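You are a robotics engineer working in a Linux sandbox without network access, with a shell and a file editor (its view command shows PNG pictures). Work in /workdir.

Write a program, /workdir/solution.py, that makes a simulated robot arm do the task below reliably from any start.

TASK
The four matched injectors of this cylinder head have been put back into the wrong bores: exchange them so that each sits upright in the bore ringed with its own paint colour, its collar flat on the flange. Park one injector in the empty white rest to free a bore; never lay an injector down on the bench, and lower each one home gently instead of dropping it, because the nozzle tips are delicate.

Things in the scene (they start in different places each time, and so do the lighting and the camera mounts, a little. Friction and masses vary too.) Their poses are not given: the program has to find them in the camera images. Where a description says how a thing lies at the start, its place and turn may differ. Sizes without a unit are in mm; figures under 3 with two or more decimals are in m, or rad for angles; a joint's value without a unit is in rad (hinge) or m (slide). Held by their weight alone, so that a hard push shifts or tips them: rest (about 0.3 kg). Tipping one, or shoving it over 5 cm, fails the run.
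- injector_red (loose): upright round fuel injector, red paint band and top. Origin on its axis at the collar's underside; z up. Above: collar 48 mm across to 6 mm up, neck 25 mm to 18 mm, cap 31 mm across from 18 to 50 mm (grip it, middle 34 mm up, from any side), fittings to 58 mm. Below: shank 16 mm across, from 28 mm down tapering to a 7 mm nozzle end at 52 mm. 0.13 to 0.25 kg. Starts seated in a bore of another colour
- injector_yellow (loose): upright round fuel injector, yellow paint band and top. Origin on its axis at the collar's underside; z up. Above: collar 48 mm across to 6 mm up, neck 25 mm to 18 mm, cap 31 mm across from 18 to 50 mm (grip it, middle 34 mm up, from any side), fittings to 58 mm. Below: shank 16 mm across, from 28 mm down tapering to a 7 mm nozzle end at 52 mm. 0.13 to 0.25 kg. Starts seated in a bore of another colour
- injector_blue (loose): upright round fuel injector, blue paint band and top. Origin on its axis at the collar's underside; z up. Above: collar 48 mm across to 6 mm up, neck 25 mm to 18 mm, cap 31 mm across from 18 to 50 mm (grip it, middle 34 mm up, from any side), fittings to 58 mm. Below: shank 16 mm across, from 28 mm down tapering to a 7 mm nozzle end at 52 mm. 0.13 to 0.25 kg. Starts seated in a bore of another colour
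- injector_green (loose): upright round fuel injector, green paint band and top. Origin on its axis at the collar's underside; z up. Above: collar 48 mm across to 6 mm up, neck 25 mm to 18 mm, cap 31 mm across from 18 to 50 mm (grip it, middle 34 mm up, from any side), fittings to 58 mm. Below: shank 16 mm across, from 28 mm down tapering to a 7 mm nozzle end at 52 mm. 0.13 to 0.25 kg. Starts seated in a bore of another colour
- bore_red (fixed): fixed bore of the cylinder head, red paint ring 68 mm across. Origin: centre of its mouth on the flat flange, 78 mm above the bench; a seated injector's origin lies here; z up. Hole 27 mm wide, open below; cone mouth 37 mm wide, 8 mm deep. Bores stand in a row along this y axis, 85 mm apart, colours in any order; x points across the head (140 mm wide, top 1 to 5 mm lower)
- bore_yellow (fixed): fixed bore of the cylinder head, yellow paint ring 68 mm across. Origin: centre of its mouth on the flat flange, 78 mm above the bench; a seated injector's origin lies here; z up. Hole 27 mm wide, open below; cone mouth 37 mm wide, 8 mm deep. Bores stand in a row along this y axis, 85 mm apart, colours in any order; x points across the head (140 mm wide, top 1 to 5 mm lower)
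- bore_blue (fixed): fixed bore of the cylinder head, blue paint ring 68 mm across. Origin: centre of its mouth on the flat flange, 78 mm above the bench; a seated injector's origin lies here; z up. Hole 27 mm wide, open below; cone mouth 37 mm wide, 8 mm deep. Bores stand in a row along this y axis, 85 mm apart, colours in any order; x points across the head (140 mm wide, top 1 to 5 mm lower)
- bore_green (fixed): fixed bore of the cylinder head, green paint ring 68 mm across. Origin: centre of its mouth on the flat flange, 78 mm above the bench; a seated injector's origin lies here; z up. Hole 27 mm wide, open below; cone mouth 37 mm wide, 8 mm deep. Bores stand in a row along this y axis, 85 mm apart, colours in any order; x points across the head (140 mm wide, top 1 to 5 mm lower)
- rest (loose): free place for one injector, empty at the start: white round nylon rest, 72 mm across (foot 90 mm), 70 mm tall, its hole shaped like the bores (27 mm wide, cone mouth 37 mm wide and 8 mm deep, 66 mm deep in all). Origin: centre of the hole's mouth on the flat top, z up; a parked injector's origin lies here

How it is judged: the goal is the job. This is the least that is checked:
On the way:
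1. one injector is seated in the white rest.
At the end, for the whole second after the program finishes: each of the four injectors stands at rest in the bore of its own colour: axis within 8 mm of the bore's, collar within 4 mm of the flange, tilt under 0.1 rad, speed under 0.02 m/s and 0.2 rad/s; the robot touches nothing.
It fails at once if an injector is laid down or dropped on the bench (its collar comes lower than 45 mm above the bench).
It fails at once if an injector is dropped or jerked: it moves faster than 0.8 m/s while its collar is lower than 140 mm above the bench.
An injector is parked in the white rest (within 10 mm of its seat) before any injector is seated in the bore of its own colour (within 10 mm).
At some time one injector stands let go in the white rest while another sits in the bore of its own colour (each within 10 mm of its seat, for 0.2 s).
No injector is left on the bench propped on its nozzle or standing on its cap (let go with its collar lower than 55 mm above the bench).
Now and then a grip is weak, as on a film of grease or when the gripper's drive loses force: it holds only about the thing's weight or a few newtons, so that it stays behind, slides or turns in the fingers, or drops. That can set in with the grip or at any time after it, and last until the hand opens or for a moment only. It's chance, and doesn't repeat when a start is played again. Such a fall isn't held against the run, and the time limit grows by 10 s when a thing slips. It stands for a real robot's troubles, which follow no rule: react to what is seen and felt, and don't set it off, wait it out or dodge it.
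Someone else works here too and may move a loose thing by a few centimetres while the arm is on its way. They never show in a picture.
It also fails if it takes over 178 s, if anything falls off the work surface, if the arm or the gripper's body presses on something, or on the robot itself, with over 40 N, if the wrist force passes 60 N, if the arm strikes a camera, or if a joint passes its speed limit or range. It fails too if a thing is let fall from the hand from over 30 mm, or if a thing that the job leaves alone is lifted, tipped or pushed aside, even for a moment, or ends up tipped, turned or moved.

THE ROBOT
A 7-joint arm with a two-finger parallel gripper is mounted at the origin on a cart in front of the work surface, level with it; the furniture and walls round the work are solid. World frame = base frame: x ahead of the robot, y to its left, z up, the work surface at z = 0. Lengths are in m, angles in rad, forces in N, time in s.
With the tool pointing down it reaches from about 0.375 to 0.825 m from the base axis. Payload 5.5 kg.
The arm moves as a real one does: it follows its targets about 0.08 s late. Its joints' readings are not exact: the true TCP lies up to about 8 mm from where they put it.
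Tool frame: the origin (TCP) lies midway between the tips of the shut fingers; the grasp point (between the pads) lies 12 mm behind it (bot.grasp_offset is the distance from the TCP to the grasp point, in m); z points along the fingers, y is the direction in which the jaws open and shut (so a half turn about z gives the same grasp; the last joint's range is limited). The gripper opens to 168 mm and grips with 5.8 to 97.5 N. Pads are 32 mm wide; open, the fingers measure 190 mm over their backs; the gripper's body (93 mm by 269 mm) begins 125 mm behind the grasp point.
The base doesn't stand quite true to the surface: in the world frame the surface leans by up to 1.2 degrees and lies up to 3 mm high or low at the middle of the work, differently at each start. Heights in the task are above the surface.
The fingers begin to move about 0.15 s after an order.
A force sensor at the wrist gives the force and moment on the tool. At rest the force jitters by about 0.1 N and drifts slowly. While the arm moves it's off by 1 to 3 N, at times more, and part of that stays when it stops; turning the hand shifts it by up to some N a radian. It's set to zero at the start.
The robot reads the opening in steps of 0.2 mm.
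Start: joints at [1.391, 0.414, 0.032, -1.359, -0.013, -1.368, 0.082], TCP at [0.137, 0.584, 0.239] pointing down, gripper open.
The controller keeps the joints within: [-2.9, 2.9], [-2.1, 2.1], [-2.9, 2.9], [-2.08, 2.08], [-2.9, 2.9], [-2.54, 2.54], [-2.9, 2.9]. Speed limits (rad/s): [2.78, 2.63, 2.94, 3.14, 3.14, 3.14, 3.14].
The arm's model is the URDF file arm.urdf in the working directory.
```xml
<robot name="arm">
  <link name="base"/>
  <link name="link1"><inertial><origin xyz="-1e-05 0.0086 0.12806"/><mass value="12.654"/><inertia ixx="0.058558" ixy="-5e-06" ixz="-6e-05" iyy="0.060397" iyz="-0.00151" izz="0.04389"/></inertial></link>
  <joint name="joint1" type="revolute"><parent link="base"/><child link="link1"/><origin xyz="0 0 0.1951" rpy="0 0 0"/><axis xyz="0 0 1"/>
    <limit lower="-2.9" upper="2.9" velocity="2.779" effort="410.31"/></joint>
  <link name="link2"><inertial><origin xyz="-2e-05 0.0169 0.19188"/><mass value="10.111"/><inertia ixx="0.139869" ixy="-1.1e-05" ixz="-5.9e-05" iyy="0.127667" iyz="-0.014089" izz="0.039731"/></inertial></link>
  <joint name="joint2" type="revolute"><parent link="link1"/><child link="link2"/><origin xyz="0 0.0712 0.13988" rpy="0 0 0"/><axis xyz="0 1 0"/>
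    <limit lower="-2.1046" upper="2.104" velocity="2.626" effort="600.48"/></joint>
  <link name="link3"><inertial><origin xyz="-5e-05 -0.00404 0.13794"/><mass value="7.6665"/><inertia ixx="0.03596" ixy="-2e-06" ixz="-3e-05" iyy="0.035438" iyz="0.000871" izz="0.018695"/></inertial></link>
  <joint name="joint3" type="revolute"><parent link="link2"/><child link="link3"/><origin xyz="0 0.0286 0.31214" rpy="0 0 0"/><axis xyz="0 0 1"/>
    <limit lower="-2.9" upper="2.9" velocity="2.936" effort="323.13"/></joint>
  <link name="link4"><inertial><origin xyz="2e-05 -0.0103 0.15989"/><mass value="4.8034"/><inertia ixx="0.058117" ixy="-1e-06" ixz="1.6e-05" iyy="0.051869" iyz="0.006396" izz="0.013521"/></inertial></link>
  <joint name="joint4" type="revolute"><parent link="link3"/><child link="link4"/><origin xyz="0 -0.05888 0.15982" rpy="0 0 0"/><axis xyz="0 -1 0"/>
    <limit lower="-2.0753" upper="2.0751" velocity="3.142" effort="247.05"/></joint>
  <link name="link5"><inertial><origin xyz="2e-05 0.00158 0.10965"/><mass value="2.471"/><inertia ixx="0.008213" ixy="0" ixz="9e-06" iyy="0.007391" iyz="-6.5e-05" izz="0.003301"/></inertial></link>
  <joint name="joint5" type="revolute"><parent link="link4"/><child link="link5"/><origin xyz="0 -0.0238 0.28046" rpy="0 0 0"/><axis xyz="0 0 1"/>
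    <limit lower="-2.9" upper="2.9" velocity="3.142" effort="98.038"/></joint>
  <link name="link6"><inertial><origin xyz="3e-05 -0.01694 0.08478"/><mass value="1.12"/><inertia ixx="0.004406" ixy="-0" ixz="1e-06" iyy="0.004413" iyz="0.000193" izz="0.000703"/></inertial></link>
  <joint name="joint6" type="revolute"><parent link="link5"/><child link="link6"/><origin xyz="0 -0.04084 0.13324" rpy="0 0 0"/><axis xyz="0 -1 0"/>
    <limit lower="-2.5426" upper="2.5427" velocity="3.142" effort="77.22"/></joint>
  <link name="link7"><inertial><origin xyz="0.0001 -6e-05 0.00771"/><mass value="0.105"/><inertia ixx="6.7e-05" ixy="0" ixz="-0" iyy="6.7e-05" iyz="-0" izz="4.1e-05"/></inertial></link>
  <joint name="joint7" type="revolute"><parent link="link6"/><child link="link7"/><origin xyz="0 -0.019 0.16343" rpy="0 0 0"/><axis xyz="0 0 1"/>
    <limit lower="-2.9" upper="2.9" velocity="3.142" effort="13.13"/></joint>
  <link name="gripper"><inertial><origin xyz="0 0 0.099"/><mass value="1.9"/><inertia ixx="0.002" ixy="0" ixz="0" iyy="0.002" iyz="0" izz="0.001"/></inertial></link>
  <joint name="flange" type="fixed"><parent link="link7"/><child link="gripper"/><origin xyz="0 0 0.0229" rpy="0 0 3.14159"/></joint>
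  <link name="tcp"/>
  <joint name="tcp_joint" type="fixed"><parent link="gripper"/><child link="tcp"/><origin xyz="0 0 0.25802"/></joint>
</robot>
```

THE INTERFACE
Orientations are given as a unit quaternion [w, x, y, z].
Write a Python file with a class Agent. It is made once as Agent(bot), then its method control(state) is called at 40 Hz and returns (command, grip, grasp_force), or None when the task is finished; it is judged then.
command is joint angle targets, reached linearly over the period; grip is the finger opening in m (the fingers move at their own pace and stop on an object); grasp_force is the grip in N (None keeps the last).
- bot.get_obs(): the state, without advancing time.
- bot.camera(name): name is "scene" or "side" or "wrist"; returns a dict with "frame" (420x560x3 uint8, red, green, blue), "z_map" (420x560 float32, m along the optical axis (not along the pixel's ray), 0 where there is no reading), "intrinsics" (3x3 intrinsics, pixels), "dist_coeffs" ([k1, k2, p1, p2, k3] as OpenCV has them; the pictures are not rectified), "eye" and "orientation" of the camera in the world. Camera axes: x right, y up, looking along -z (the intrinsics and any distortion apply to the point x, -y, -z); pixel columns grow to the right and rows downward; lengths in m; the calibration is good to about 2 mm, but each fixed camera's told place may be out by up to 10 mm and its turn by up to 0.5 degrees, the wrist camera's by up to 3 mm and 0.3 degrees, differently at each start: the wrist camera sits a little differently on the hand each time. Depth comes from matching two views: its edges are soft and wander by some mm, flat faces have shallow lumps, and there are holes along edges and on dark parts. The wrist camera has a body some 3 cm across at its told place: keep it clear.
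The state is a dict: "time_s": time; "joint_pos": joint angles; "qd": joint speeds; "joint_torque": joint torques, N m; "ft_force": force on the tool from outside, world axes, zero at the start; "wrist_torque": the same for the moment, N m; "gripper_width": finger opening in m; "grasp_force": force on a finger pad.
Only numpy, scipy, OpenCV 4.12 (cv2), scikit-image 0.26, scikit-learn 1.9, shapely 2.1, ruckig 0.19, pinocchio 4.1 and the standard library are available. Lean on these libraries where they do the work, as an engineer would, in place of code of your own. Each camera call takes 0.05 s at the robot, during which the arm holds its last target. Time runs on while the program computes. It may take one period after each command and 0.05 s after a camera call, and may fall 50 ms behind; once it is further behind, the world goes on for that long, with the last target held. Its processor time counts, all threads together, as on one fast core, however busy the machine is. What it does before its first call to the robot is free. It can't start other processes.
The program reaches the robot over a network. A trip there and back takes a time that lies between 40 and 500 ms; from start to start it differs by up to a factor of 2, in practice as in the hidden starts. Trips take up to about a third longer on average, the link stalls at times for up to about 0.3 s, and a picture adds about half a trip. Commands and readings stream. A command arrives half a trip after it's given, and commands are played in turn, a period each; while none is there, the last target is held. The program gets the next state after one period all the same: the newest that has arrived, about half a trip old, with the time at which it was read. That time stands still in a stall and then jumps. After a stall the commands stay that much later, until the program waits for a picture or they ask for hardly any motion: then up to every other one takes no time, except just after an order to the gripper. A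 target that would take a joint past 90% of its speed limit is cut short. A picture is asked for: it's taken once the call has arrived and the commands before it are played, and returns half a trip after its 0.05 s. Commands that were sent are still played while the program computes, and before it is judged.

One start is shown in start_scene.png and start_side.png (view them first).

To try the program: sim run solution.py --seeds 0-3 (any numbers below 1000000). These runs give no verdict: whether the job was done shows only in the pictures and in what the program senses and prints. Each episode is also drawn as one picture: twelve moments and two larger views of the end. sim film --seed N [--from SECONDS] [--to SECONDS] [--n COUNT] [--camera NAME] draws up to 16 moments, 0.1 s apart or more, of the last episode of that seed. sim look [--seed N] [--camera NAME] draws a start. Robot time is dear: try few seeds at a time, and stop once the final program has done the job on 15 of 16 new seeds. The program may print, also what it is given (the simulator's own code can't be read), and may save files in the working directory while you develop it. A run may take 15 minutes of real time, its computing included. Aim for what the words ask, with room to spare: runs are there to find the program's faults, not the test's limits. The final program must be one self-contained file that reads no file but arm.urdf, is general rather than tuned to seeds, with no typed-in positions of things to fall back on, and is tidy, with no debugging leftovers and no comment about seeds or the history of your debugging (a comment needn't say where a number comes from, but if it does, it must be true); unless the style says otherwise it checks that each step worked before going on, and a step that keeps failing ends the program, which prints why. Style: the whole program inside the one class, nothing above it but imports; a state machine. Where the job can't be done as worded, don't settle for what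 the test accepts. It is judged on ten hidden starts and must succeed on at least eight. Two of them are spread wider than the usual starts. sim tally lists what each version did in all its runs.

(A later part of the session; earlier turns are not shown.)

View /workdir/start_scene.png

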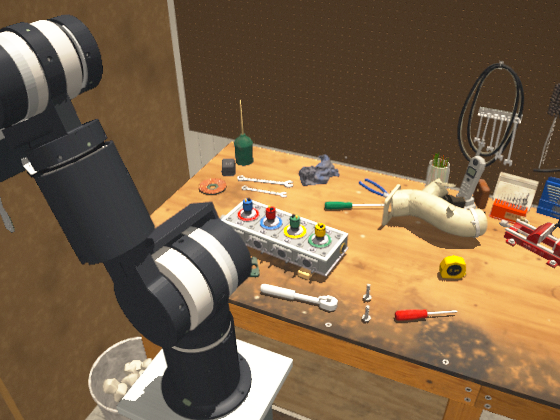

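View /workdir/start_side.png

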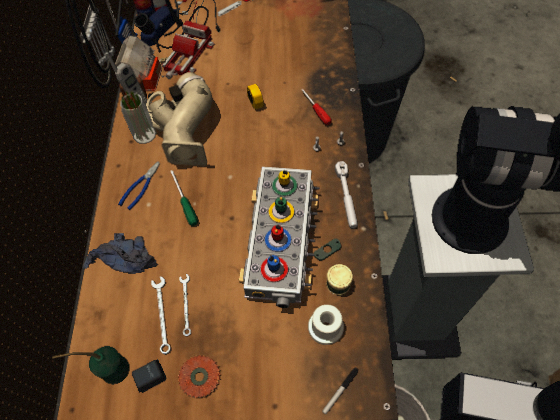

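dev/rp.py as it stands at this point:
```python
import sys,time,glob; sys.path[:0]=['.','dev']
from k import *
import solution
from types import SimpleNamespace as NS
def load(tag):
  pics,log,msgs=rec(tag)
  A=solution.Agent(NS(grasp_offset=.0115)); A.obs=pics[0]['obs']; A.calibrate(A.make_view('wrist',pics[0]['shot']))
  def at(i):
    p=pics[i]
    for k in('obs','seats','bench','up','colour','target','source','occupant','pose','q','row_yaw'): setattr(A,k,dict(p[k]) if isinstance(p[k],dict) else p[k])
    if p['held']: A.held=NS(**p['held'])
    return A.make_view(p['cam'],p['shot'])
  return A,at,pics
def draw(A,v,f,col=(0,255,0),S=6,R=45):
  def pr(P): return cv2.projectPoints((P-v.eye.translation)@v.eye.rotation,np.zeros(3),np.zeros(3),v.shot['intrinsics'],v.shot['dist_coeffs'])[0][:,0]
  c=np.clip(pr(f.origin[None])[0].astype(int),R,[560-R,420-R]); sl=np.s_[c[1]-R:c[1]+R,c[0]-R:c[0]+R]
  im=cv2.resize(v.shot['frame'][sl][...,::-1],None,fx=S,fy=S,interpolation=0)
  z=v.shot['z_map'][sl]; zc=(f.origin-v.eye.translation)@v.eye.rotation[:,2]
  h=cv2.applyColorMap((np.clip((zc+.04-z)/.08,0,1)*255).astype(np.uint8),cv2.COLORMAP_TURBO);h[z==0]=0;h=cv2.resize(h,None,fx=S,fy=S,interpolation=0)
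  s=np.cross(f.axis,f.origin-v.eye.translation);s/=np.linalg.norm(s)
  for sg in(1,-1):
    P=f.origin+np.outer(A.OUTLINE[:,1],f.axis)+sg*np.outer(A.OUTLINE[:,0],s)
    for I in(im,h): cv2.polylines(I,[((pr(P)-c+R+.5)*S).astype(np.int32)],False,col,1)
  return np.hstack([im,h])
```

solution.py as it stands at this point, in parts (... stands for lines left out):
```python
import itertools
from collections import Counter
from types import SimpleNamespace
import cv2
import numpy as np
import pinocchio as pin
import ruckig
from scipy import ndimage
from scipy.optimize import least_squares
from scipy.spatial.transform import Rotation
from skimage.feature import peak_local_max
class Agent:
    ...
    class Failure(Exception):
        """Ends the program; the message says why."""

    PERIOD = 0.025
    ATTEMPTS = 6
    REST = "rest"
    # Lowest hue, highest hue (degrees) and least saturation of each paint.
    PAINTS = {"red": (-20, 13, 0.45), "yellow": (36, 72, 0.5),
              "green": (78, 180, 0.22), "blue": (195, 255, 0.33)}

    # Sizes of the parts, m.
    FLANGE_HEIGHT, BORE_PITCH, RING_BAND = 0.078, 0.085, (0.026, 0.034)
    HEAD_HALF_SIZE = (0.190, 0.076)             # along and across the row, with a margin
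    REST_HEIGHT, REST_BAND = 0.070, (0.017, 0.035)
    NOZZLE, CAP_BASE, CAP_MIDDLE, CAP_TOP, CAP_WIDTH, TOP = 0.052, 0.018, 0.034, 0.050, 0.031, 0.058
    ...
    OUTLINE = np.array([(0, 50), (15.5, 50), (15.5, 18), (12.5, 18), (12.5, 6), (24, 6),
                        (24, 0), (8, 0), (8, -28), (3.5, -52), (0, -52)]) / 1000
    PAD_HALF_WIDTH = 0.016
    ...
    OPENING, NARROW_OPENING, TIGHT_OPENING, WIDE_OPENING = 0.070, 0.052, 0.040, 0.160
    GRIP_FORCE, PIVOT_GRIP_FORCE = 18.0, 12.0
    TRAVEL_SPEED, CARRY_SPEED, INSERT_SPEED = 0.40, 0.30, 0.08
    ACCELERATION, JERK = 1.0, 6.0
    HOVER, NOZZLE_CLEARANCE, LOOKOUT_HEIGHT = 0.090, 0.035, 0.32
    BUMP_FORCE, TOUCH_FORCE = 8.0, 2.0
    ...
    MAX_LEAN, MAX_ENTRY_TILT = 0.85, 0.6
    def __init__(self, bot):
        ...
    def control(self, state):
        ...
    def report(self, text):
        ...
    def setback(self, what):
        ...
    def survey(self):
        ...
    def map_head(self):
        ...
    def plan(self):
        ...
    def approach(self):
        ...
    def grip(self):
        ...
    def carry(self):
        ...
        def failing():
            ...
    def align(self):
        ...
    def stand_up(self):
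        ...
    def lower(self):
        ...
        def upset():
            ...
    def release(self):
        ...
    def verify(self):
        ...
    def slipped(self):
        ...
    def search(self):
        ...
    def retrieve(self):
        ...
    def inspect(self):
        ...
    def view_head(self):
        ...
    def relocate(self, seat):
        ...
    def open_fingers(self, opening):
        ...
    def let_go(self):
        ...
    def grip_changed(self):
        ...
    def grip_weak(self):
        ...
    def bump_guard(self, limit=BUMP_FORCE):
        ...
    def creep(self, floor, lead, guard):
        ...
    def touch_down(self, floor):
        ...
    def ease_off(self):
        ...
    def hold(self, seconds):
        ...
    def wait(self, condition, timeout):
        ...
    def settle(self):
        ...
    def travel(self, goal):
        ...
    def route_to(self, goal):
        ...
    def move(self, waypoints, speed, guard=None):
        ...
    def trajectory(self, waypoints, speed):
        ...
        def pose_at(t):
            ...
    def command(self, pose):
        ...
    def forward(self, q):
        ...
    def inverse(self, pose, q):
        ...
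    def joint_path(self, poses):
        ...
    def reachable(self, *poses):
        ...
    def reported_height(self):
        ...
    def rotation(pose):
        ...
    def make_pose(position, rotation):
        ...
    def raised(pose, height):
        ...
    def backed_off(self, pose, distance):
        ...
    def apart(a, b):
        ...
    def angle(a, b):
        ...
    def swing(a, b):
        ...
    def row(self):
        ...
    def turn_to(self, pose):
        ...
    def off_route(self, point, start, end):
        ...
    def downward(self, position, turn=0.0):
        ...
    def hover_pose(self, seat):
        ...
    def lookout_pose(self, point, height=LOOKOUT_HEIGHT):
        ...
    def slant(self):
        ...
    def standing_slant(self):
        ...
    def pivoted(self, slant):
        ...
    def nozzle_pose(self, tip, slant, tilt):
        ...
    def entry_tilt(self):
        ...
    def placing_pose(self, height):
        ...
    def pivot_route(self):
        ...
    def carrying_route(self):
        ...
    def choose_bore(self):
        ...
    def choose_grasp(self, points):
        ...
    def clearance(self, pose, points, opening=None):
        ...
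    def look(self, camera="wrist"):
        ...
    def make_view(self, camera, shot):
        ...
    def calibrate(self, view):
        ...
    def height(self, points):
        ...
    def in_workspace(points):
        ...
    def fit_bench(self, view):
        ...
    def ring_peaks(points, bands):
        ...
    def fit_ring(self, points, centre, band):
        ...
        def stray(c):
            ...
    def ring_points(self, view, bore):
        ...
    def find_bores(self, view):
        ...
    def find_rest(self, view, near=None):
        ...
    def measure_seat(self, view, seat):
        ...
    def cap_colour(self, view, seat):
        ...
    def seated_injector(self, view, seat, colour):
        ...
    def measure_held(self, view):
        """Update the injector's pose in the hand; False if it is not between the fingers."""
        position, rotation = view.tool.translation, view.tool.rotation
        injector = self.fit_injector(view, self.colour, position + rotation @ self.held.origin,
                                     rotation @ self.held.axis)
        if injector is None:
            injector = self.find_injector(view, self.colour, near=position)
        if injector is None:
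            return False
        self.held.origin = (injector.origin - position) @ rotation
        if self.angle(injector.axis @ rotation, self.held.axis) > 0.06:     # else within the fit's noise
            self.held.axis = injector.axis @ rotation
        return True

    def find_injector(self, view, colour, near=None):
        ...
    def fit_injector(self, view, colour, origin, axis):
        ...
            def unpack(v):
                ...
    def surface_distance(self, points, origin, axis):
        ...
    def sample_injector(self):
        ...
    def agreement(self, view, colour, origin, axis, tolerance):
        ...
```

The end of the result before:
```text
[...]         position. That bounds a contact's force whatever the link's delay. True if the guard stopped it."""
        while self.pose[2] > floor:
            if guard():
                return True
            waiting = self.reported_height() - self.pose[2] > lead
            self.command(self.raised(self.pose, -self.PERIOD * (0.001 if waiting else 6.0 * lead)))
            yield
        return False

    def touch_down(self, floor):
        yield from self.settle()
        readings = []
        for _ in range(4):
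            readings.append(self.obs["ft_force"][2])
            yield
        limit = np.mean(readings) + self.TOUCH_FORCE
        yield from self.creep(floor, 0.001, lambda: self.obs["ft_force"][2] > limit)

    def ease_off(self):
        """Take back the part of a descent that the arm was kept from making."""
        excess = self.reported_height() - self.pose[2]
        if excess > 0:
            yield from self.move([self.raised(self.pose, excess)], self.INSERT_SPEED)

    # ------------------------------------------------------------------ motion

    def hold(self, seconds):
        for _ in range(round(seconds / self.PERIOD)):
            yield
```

```bash
cd /workdir; python3 - <<'E'
s=open('solution.py').read()
a='''        if self.angle(injector.axis @ rotation, self.held.axis) > 0.06:     # else within the fit's noise
            self.held.axis = injector.axis @ rotation
'''
b='''        axis = injector.axis @ rotation
        if max(self.slant(), self.angle(axis, self.held.axis)) > 0.06:      # else upright, within the fit's noise
            self.held.axis = axis
'''
assert a in s; open('solution.py','w').write(s.replace(a,b))
E
cat > dev/t5.py <<'E'
from rp import *
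for tag in sys.argv[1:]:
  A,at,pics=load(tag); R={c:[] for c in A.PAINTS}
  for i,p in enumerate(pics):
    if p['state'] in('VERIFY','APPROACH'):
      v=at(i); seat=A.source if p['state']=='APPROACH' else A.target
      if seat=='rest': continue
      hsv=cv2.cvtColor(v.shot['frame']/np.float32(255),cv2.COLOR_RGB2HSV).reshape(-1,3)[v.pixels]; hsv[hsv[:,0]>300,0]-=360
      A.measure_seat(v,seat); d=A.apart(v.points,A.seats[seat]); dz=v.points[:,2]-A.seats[seat][2]
      R[seat].append(hsv[(np.abs(d-.03)<.002)&(np.abs(dz)<.003)])
  print(tag,' '.join('%s h%.0f..%.0f s%.2f v%.2f |'%(c,*np.percentile(np.vstack(x)[:,0],[3,97]),*np.percentile(np.vstack(x)[:,1:],3,axis=0)) for c,x in R.items() if x))
E
python3 dev/t5.py 215374 215460 217420 217434 217356 216942 216949 216941 216970
```

```text
215374 red h2..5 s0.94 v0.49 | yellow h45..47 s1.00 v0.96 | green h136..141 s0.51 v0.22 | blue h215..218 s0.75 v0.47 |
215460 red h2..6 s0.73 v0.47 | yellow h40..60 s0.91 v0.78 | green h101..130 s0.33 v0.35 | blue h212..223 s0.43 v0.38 |
217420 red h1..6 s0.89 v0.47 | yellow h40..60 s1.00 v0.79 | green h133..140 s0.46 v0.28 | blue h209..215 s0.72 v0.39 |
217434 red h2..6 s0.68 v0.55 | yellow h39..42 s0.81 v0.69 | green h112..137 s0.26 v0.33 | blue h216..228 s0.41 v0.39 |
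217356 red h2..5 s0.92 v0.57 | yellow h38..60 s1.00 v0.82 | green h129..137 s0.45 v0.27 | blue h211..215 s0.70 v0.32 |
216942 red h1..4 s0.84 v0.65 | yellow h41..44 s0.95 v0.70 | green h130..138 s0.38 v0.36 | blue h211..217 s0.63 v0.48 |
216949 red h1..6 s0.90 v0.56 | yellow h44..60 s1.00 v0.92 | green h134..139 s0.47 v0.39 | blue h207..216 s0.70 v0.49 |
216941 red h1..5 s0.92 v0.53 | yellow h42..60 s1.00 v0.73 | green h141..146 s0.52 v0.32 | blue h214..218 s0.74 v0.33 |
216970 red h0..4 s0.87 v0.37 | yellow h40..54 s1.00 v0.46 | green h136..146 s0.43 v0.19 | blue h213..218 s0.70 v0.26 |
```

```bash
cd /workdir; python3 - <<'E'
s=open('solution.py').read()
s=s.replace('"yellow": (36, 72, 0.5)','"yellow": (32, 72, 0.58)').replace('(78, 180, 0.22)','(78, 180, 0.16)').replace('(195, 255, 0.33)','(195, 255, 0.29)')
open('solution.py','w').write(s)
E
cat > dev/t6.py <<'E'
from rp import *
for tag in sys.argv[1:]:
  A,at,pics=load(tag); v=at(1); A.seats={}; A.bench=np.zeros(3); A.fit_bench(v); b=A.find_bores(v); A.seats.update(b); r=A.find_rest(v)
  v=at(2); A.fit_bench(v); A.seats.update(A.find_bores(v)); o=[A.cap_colour(v,c) for c in A.PAINTS]
  g=v.points[:,2]; hd=(np.abs(A.height(v.points)-.075)<.006)&np.all([A.apart(v.points,A.seats[c])>.038 for c in A.PAINTS],0)&(A.apart(v.points,A.row()[0])<.15)
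  print(tag,r,o==[pics[3]['occupant'][c] for c in A.PAINTS],'false paint',[round(v.paint[c][hd].mean(),3) for c in A.PAINTS],
   [round(f.score,2) if f else None for f in (A.find_injector(at(i),p['colour']) for i,p in enumerate(pics) if p['state']=='RETRIEVE')])
E
T="215374 215460 217420 217434 217356 216942 216949 216941 216970"; python3 dev/t6.py $T; python3 dev/t4.py 216942 216941 215460 | grep -E "NOFIT|^2|ALIGN  |LOWER  |INSPECT"; sim run solution.py --seeds 100-107
```

```text
215374 [0.5563 0.3619 0.0625] True false paint [np.float64(0.0), np.float64(0.0), np.float64(0.0), np.float64(0.0)] []
215460 [0.3833 0.3235 0.068 ] True false paint [np.float64(0.0), np.float64(0.0), np.float64(0.0), np.float64(0.0)] []
217420 [0.4889 0.3529 0.0746] True false paint [np.float64(0.0), np.float64(0.0), np.float64(0.0), np.float64(0.0)] []
217434 [0.5867 0.3427 0.049 ] True false paint [np.float64(0.0), np.float64(0.0), np.float64(0.0), np.float64(0.0)] [np.float64(0.69), np.float64(0.68)]
217356 [0.4184 0.293  0.067 ] True false paint [np.float64(0.0), np.float64(0.0), np.float64(0.0), np.float64(0.0)] [np.float64(0.64)]
216942 [0.4922 0.3857 0.072 ] True false paint [np.float64(0.0), np.float64(0.0), np.float64(0.0), np.float64(0.0)] []
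216949 [0.6204 0.2858 0.0691] True false paint [np.float64(0.0), np.float64(0.0), np.float64(0.0), np.float64(0.0)] []
216941 [0.5218 0.4014 0.0768] True false paint [np.float64(0.0), np.float64(0.0), np.float64(0.0), np.float64(0.0)] []
216970 [0.5923 0.2345 0.0745] True false paint [np.float64(0.0), np.float64(0.0), np.float64(0.0), np.float64(0.0)] []
216942
  ALIGN          [ 0.39  0.    0.02 -0.67 -0.81 -1.56] [ 0.42  0.01  0.03  1.24 -0.46 -1.38]
  INSPECT        [ 0.45  0.    0.    0.16 -0.25] [0.5  0.03 0.04 1.23 0.11]
  LOWER          [0.38 0.   0.02 0.15 0.07] [0.44 0.   0.03 0.77 0.22]
216941
  ALIGN          [ 0.39  0.    0.02 -1.17 -1.59 -1.62] [0.44 0.01 0.04 0.54 0.46 3.29]
  INSPECT        [ 0.44  0.    0.01  0.51 -0.23] [0.5  0.01 0.04 2.72 0.3 ]
  LOWER          [ 0.43  0.    0.02  0.27 -0.01] [0.46 0.   0.03 1.17 0.2 ]
215460
  ALIGN          [ 0.39  0.    0.01 -0.88 -0.58 -1.25] [0.43 0.01 0.03 1.03 0.09 0.13]
  INSPECT        [ 0.4   0.    0.01  0.94 -0.25] [0.52 0.07 0.05 1.33 0.23]
  LOWER          [0.4  0.   0.01 0.07 1.6 ] [0.42 0.01 0.02 0.75 2.06]
seed 100: ran (101.21 s, 0.45 s of it while the program computed)
  peaks (forces smoothed over 0.04 s; joint_speed as a share of its limit): {'wrist_N': 16.0, 'joint_speed': 0.35}
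  printed:
    [  4.8 s] bores hold red: green, yellow: blue, green: yellow, blue: red
    [  4.9 s] blue injector: yellow -> rest
    [ 20.6 s] blue injector seated in rest, 1.3 mm off centre
    [ 20.6 s] yellow injector: green -> yellow
    [ 26.5 s] the yellow injector slipped
    [ 28.8 s] yellow injector found in green
    [ 28.8 s] yellow injector: green -> yellow
    [ 44.1 s] yellow injector seated in yellow, 1.4 mm off centre
    [ 44.1 s] green injector: red -> green
    [ 58.3 s] green injector seated in green, 1.0 mm off centre
    [ 58.4 s] red injector: blue -> red
    [ 63.1 s] the red injector slipped
    [ 65.4 s] red injector found in blue
    [ 65.5 s] red injector: blue -> red
    [ 80.7 s] red injector seated in red, 0.7 mm off centre
    [ 80.8 s] blue injector: rest -> blue
    [ 97.7 s] blue injector seated in blue, 0.5 mm off centre
    [ 99.7 s] all four injectors are seated in their own bores
seed 101: ran (109.91 s, 0.61 s of it while the program computed)
  peaks (forces smoothed over 0.04 s; joint_speed as a share of its limit): {'wrist_N': 19.72, 'joint_speed': 0.34}
  printed:
    [  5.0 s] bores hold red: green, yellow: blue, green: red, blue: yellow
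    [  5.1 s] red injector: green -> rest
    [ 21.5 s] red injector seated in rest, 0.9 mm off centre
    [ 21.6 s] green injector: red -> green
    [ 37.6 s] green injector seated in green, 0.7 mm off centre
    [ 37.6 s] red injector: rest -> red
    [ 54.5 s] red injector seated in red, 0.9 mm off centre
    [ 54.6 s] yellow injector: blue -> rest
    [ 71.5 s] yellow injector seated in rest, 1.5 mm off centre
    [ 71.6 s] blue injector: yellow -> blue
    [ 88.1 s] blue injector seated in blue, 0.4 mm off centre
    [ 88.1 s] yellow injector: rest -> yellow
    [106.2 s] yellow injector seated in yellow, 0.6 mm off centre
    [108.4 s] all four injectors are seated in their own bores
seed 102: ran (104.24 s, 0.5 s of it while the program computed)
  peaks (forces smoothed over 0.04 s; joint_speed as a share of its limit): {'wrist_N': 19.12, 'joint_speed': 0.35}; upsets: ['rest was moved 26 mm at 6.3 s']
  printed:
    [  4.6 s] bores hold red: green, yellow: blue, green: red, blue: yellow
    [  4.7 s] green injector: red -> rest
    [ 11.4 s] the green injector is not over its seat
    [ 21.3 s] green injector seated in rest, 0.7 mm off centre
    [ 21.4 s] red injector: green -> red
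    [ 36.9 s] red injector seated in red, 1.9 mm off centre
    [ 37.0 s] green injector: rest -> green
    [ 52.7 s] green injector seated in green, 1.4 mm off centre
    [ 52.7 s] blue injector: yellow -> rest
    [ 68.0 s] blue injector seated in rest, 0.3 mm off centre
    [ 68.1 s] yellow injector: blue -> yellow
    [ 84.0 s] yellow injector seated in yellow, 1.3 mm off centre
    [ 84.1 s] blue injector: rest -> blue
    [100.7 s] blue injector seated in blue, 0.8 mm off centre
    [102.8 s] all four injectors are seated in their own bores
seed 103: ran (101.4 s, 0.49 s of it while the program computed)
  peaks (forces smoothed over 0.04 s; joint_speed as a share of its limit): {'wrist_N': 23.35, 'joint_speed': 0.39}; upsets: ['rest was moved 18 mm at 6.0 s']
  printed:
    [  4.5 s] bores hold red: blue, yellow: green, green: yellow, blue: red
    [  4.5 s] blue injector: red -> rest
    [ 11.2 s] cannot see the rest seat
    [ 22.9 s] blue injector seated in rest, 0.7 mm off centre
    [ 22.9 s] red injector: blue -> red
    [ 37.0 s] red injector seated in red, 0.1 mm off centre
    [ 37.1 s] blue injector: rest -> blue
    [ 52.3 s] blue injector seated in blue, 1.3 mm off centre
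    [ 52.3 s] green injector: yellow -> rest
    [ 67.3 s] green injector seated in rest, 0.9 mm off centre
    [ 67.3 s] yellow injector: green -> yellow
    [ 82.0 s] yellow injector seated in yellow, 0.4 mm off centre
    [ 82.0 s] green injector: rest -> green
    [ 97.9 s] green injector seated in green, 0.8 mm off centre
    [ 99.9 s] all four injectors are seated in their own bores
seed 104: ran (93.89 s, 0.4 s of it while the program computed)
  peaks (forces smoothed over 0.04 s; joint_speed as a share of its limit): {'wrist_N': 18.23, 'joint_speed': 0.36}
  printed:
    [  4.6 s] bores hold red: blue, yellow: green, green: red, blue: yellow
    [  4.7 s] green injector: yellow -> rest
    [ 19.9 s] green injector seated in rest, 1.2 mm off centre
    [ 19.9 s] yellow injector: blue -> yellow
    [ 35.4 s] yellow injector seated in yellow, 0.6 mm off centre
    [ 35.4 s] blue injector: red -> blue
    [ 39.9 s] the grip on the blue injector has weakened
    [ 46.6 s] blue injector seated in red, 0.6 mm off centre
    [ 46.6 s] blue injector: red -> blue
    [ 59.3 s] blue injector seated in blue, 0.2 mm off centre
    [ 59.4 s] red injector: green -> red
    [ 73.8 s] red injector seated in red, 1.5 mm off centre
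    [ 73.8 s] green injector: rest -> green
    [ 90.4 s] green injector seated in green, 0.6 mm off centre
    [ 92.4 s] all four injectors are seated in their own bores
seed 105: ran (110.1 s, 0.59 s of it while the program computed)
  peaks (forces smoothed over 0.04 s; joint_speed as a share of its limit): {'wrist_N': 20.61, 'joint_speed': 0.31}; upsets: ['rest was moved 29 mm at 10.8 s']
  printed:
    [  5.0 s] bores hold red: green, yellow: blue, green: red, blue: yellow
    [  5.1 s] blue injector: yellow -> rest
    [ 12.2 s] the blue injector is not over its seat
    [ 22.7 s] blue injector seated in rest, 0.7 mm off centre
    [ 22.7 s] yellow injector: blue -> yellow
    [ 38.9 s] yellow injector seated in yellow, 0.9 mm off centre
    [ 38.9 s] blue injector: rest -> blue
    [ 55.9 s] blue injector seated in blue, 0.5 mm off centre
    [ 55.9 s] red injector: green -> rest
    [ 71.9 s] red injector seated in rest, 1.4 mm off centre
    [ 72.0 s] green injector: red -> green
    [ 88.8 s] green injector seated in green, 0.6 mm off centre
    [ 88.9 s] red injector: rest -> red
    [106.4 s] red injector seated in red, 1.7 mm off centre
    [108.6 s] all four injectors are seated in their own bores
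seed 106: ran (86.26 s, 0.16 s of it while the program computed)
  peaks (forces smoothed over 0.04 s; joint_speed as a share of its limit): {'wrist_N': 19.64, 'joint_speed': 0.37}
  printed:
    [  4.9 s] bores hold red: blue, yellow: green, green: red, blue: yellow
    [  4.9 s] blue injector: red -> rest
    [ 21.1 s] blue injector seated in rest, 0.4 mm off centre
    [ 21.1 s] red injector: green -> red
    [ 36.3 s] red injector seated in red, 0.9 mm off centre
    [ 36.4 s] green injector: yellow -> green
    [ 50.4 s] green injector seated in green, 1.0 mm off centre
    [ 50.4 s] yellow injector: blue -> yellow
    [ 64.8 s] yellow injector seated in yellow, 0.9 mm off centre
    [ 64.8 s] blue injector: rest -> blue
    [ 82.7 s] blue injector seated in blue, 1.0 mm off centre
    [ 84.8 s] all four injectors are seated in their own bores
seed 107: ran (99.04 s, 0.58 s of it while the program computed)
  peaks (forces smoothed over 0.04 s; joint_speed as a share of its limit): {'wrist_N': 22.05, 'joint_speed': 0.39}
  printed:
    [  4.8 s] bores hold red: blue, yellow: green, green: yellow, blue: red
    [  4.8 s] red injector: blue -> rest
    [ 19.7 s] red injector seated in rest, 0.9 mm off centre
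    [ 19.7 s] blue injector: red -> blue
    [ 33.9 s] blue injector seated in blue, 0.9 mm off centre
    [ 33.9 s] red injector: rest -> red
    [ 49.1 s] red injector seated in red, 1.3 mm off centre
    [ 49.2 s] yellow injector: green -> rest
    [ 64.2 s] yellow injector seated in rest, 0.5 mm off centre
    [ 64.3 s] green injector: yellow -> green
    [ 78.8 s] green injector seated in green, 0.2 mm off centre
    [ 78.9 s] yellow injector: rest -> yellow
    [ 95.4 s] yellow injector seated in yellow, 1.1 mm off centre
    [ 97.5 s] all four injectors are seated in their own bores
seed 100 drawn, picture: /workdir/pics/film_21_100.png
seed 101 drawn, picture: /workdir/pics/film_21_101.png
seed 102 drawn, picture: /workdir/pics/film_21_102.png
seed 103 drawn, picture: /workdir/pics/film_21_103.png
seed 104 drawn, picture: /workdir/pics/film_21_104.png
seed 105 drawn, picture: /workdir/pics/film_21_105.png
seed 106 drawn, picture: /workdir/pics/film_21_106.png
seed 107 drawn, picture: /workdir/pics/film_21_107.png
8 run
```

```bash
cd /workdir; sim run solution.py --seeds 108-115 | grep -vE "injector: |off centre$|drawn" ; python3 - <<'E'
import cv2,glob,numpy as np
o=[]
for s in range(100,116):
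    im=cv2.imread(glob.glob(f'pics/film_*_{s}.png')[0]); c=cv2.resize(im[675:1000,200:420],None,fx=1.1,fy=1.1); cv2.putText(c,str(s),(3,18),0,.6,(255,255,255),2); o.append(c)
cv2.imwrite('m.png',np.vstack([np.hstack(o[:8]),np.hstack(o[8:])]))
E
```

View /workdir/m.png

```text
seed 108: ran (84.78 s, 0.21 s of it while the program computed)
  peaks (forces smoothed over 0.04 s; joint_speed as a share of its limit): {'wrist_N': 19.9, 'joint_speed': 0.35}; upsets: ['rest was moved 27 mm at 6.3 s']
  printed:
    [  4.8 s] bores hold red: blue, yellow: green, green: red, blue: yellow
    [ 11.4 s] cannot see the rest seat
    [ 83.3 s] all four injectors are seated in their own bores
seed 109: ran (80.0 s, 0.14 s of it while the program computed)
  peaks (forces smoothed over 0.04 s; joint_speed as a share of its limit): {'wrist_N': 35.28, 'joint_speed': 0.34}
  printed:
    [  4.7 s] bores hold red: blue, yellow: green, green: red, blue: yellow
    [ 78.5 s] all four injectors are seated in their own bores
seed 110: ran (106.46 s, 0.23 s of it while the program computed)
  peaks (forces smoothed over 0.04 s; joint_speed as a share of its limit): {'wrist_N': 14.91, 'joint_speed': 0.32}
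  printed:
    [  4.8 s] bores hold red: blue, yellow: green, green: yellow, blue: red
    [105.0 s] all four injectors are seated in their own bores
seed 111: ran (104.91 s, 0.3 s of it while the program computed)
  peaks (forces smoothed over 0.04 s; joint_speed as a share of its limit): {'wrist_N': 16.2, 'joint_speed': 0.36}
  printed:
    [  4.7 s] bores hold red: blue, yellow: green, green: yellow, blue: red
    [103.4 s] all four injectors are seated in their own bores
seed 112: ran (87.67 s, 0.35 s of it while the program computed)
  peaks (forces smoothed over 0.04 s; joint_speed as a share of its limit): {'wrist_N': 19.97, 'joint_speed': 0.37}
  printed:
    [  5.0 s] bores hold red: blue, yellow: green, green: red, blue: yellow
    [ 86.2 s] all four injectors are seated in their own bores
seed 113: ran (105.02 s, 0.47 s of it while the program computed)
  peaks (forces smoothed over 0.04 s; joint_speed as a share of its limit): {'wrist_N': 17.55, 'joint_speed': 0.38}
  printed:
    [  5.0 s] bores hold red: blue, yellow: green, green: yellow, blue: red
    [103.5 s] all four injectors are seated in their own bores
seed 114: ran (108.79 s, 0.36 s of it while the program computed)
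  peaks (forces smoothed over 0.04 s; joint_speed as a share of its limit): {'wrist_N': 20.88, 'joint_speed': 0.35}
  printed:
    [  5.0 s] bores hold red: green, yellow: blue, green: red, blue: yellow
    [107.3 s] all four injectors are seated in their own bores
seed 115: ran (105.42 s, 0.42 s of it while the program computed)
  peaks (forces smoothed over 0.04 s; joint_speed as a share of its limit): {'wrist_N': 16.72, 'joint_speed': 0.36}
  printed:
    [  4.7 s] bores hold red: green, yellow: blue, green: red, blue: yellow
    [ 83.9 s] the red injector slipped
    [ 86.2 s] red injector found in rest
    [104.0 s] all four injectors are seated in their own bores
8 run
```

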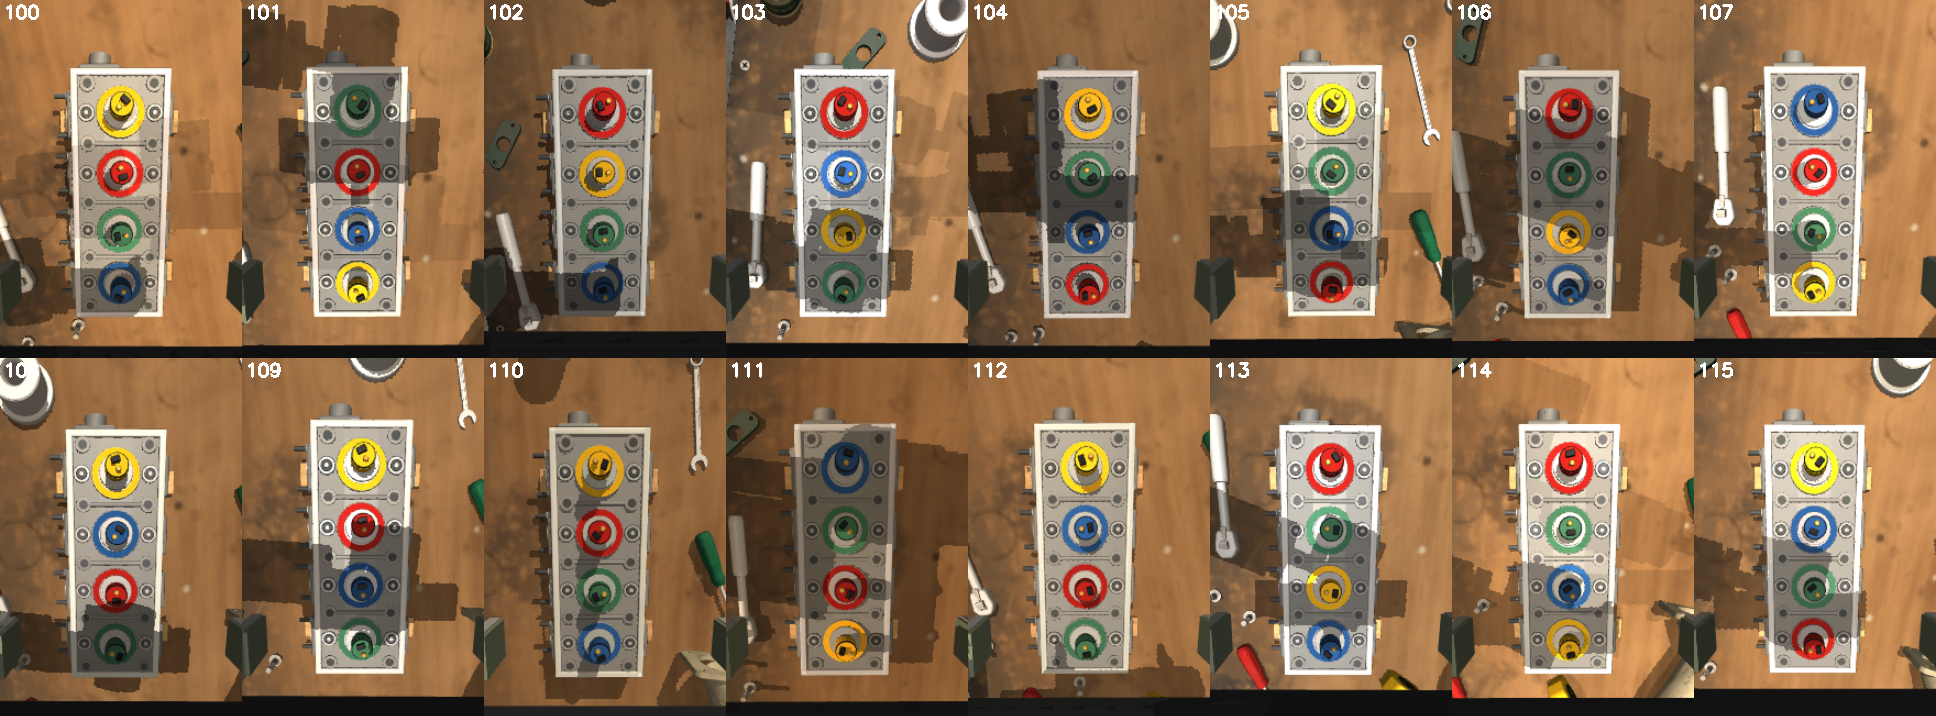

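```bash
cd /workdir; sim tally | cut -c1-220 | tail -40; rm -rf data m.png m1.png m2.png __pycache__ dev/__pycache__; grep -nE "open\(|pickle|seed|debug" solution.py; ls
```

```text
version 1, dev/probe0.py: 1 runs, on seeds 1; peak wrist force 0 N, highest fall 0 mm, largest shift of a thing to be left alone 0 mm
version 2, dev/probe1.py: 1 runs, on seeds 1; peak wrist force 36 N, highest fall 0 mm, largest shift of a thing to be left alone 0 mm
version 3, dev/rec.py: 2 runs, on seeds 1-2; peak wrist force 7 N, highest fall 0 mm, largest shift of a thing to be left alone 0 mm
version 4, dev/rec.py: 1 runs, on seeds 3; peak wrist force 4 N, highest fall 80 mm, largest shift of a thing to be left alone 0 mm
version 5, dev/rec.py: 1 runs, on seeds 3; peak wrist force 14 N, highest fall 141 mm, largest shift of a thing to be left alone 7 mm
version 6, dev/rec.py: 4 runs, on seeds 4-7; peak wrist force 17 N, highest fall 0 mm, largest shift of a thing to be left alone 0 mm
version 7, dev/rec.py: 3 runs, on seeds 8-10; peak wrist force 16 N, highest fall 87 mm, largest shift of a thing to be left alone 0 mm
version 8, solution.py as it stands: 16 runs, on seeds 100-115; peak wrist force 35 N, highest fall 0 mm, largest shift of a thing to be left alone 0 mm
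arm.urdf
dev
pics
solution.py
start_scene.png
start_side.png
```

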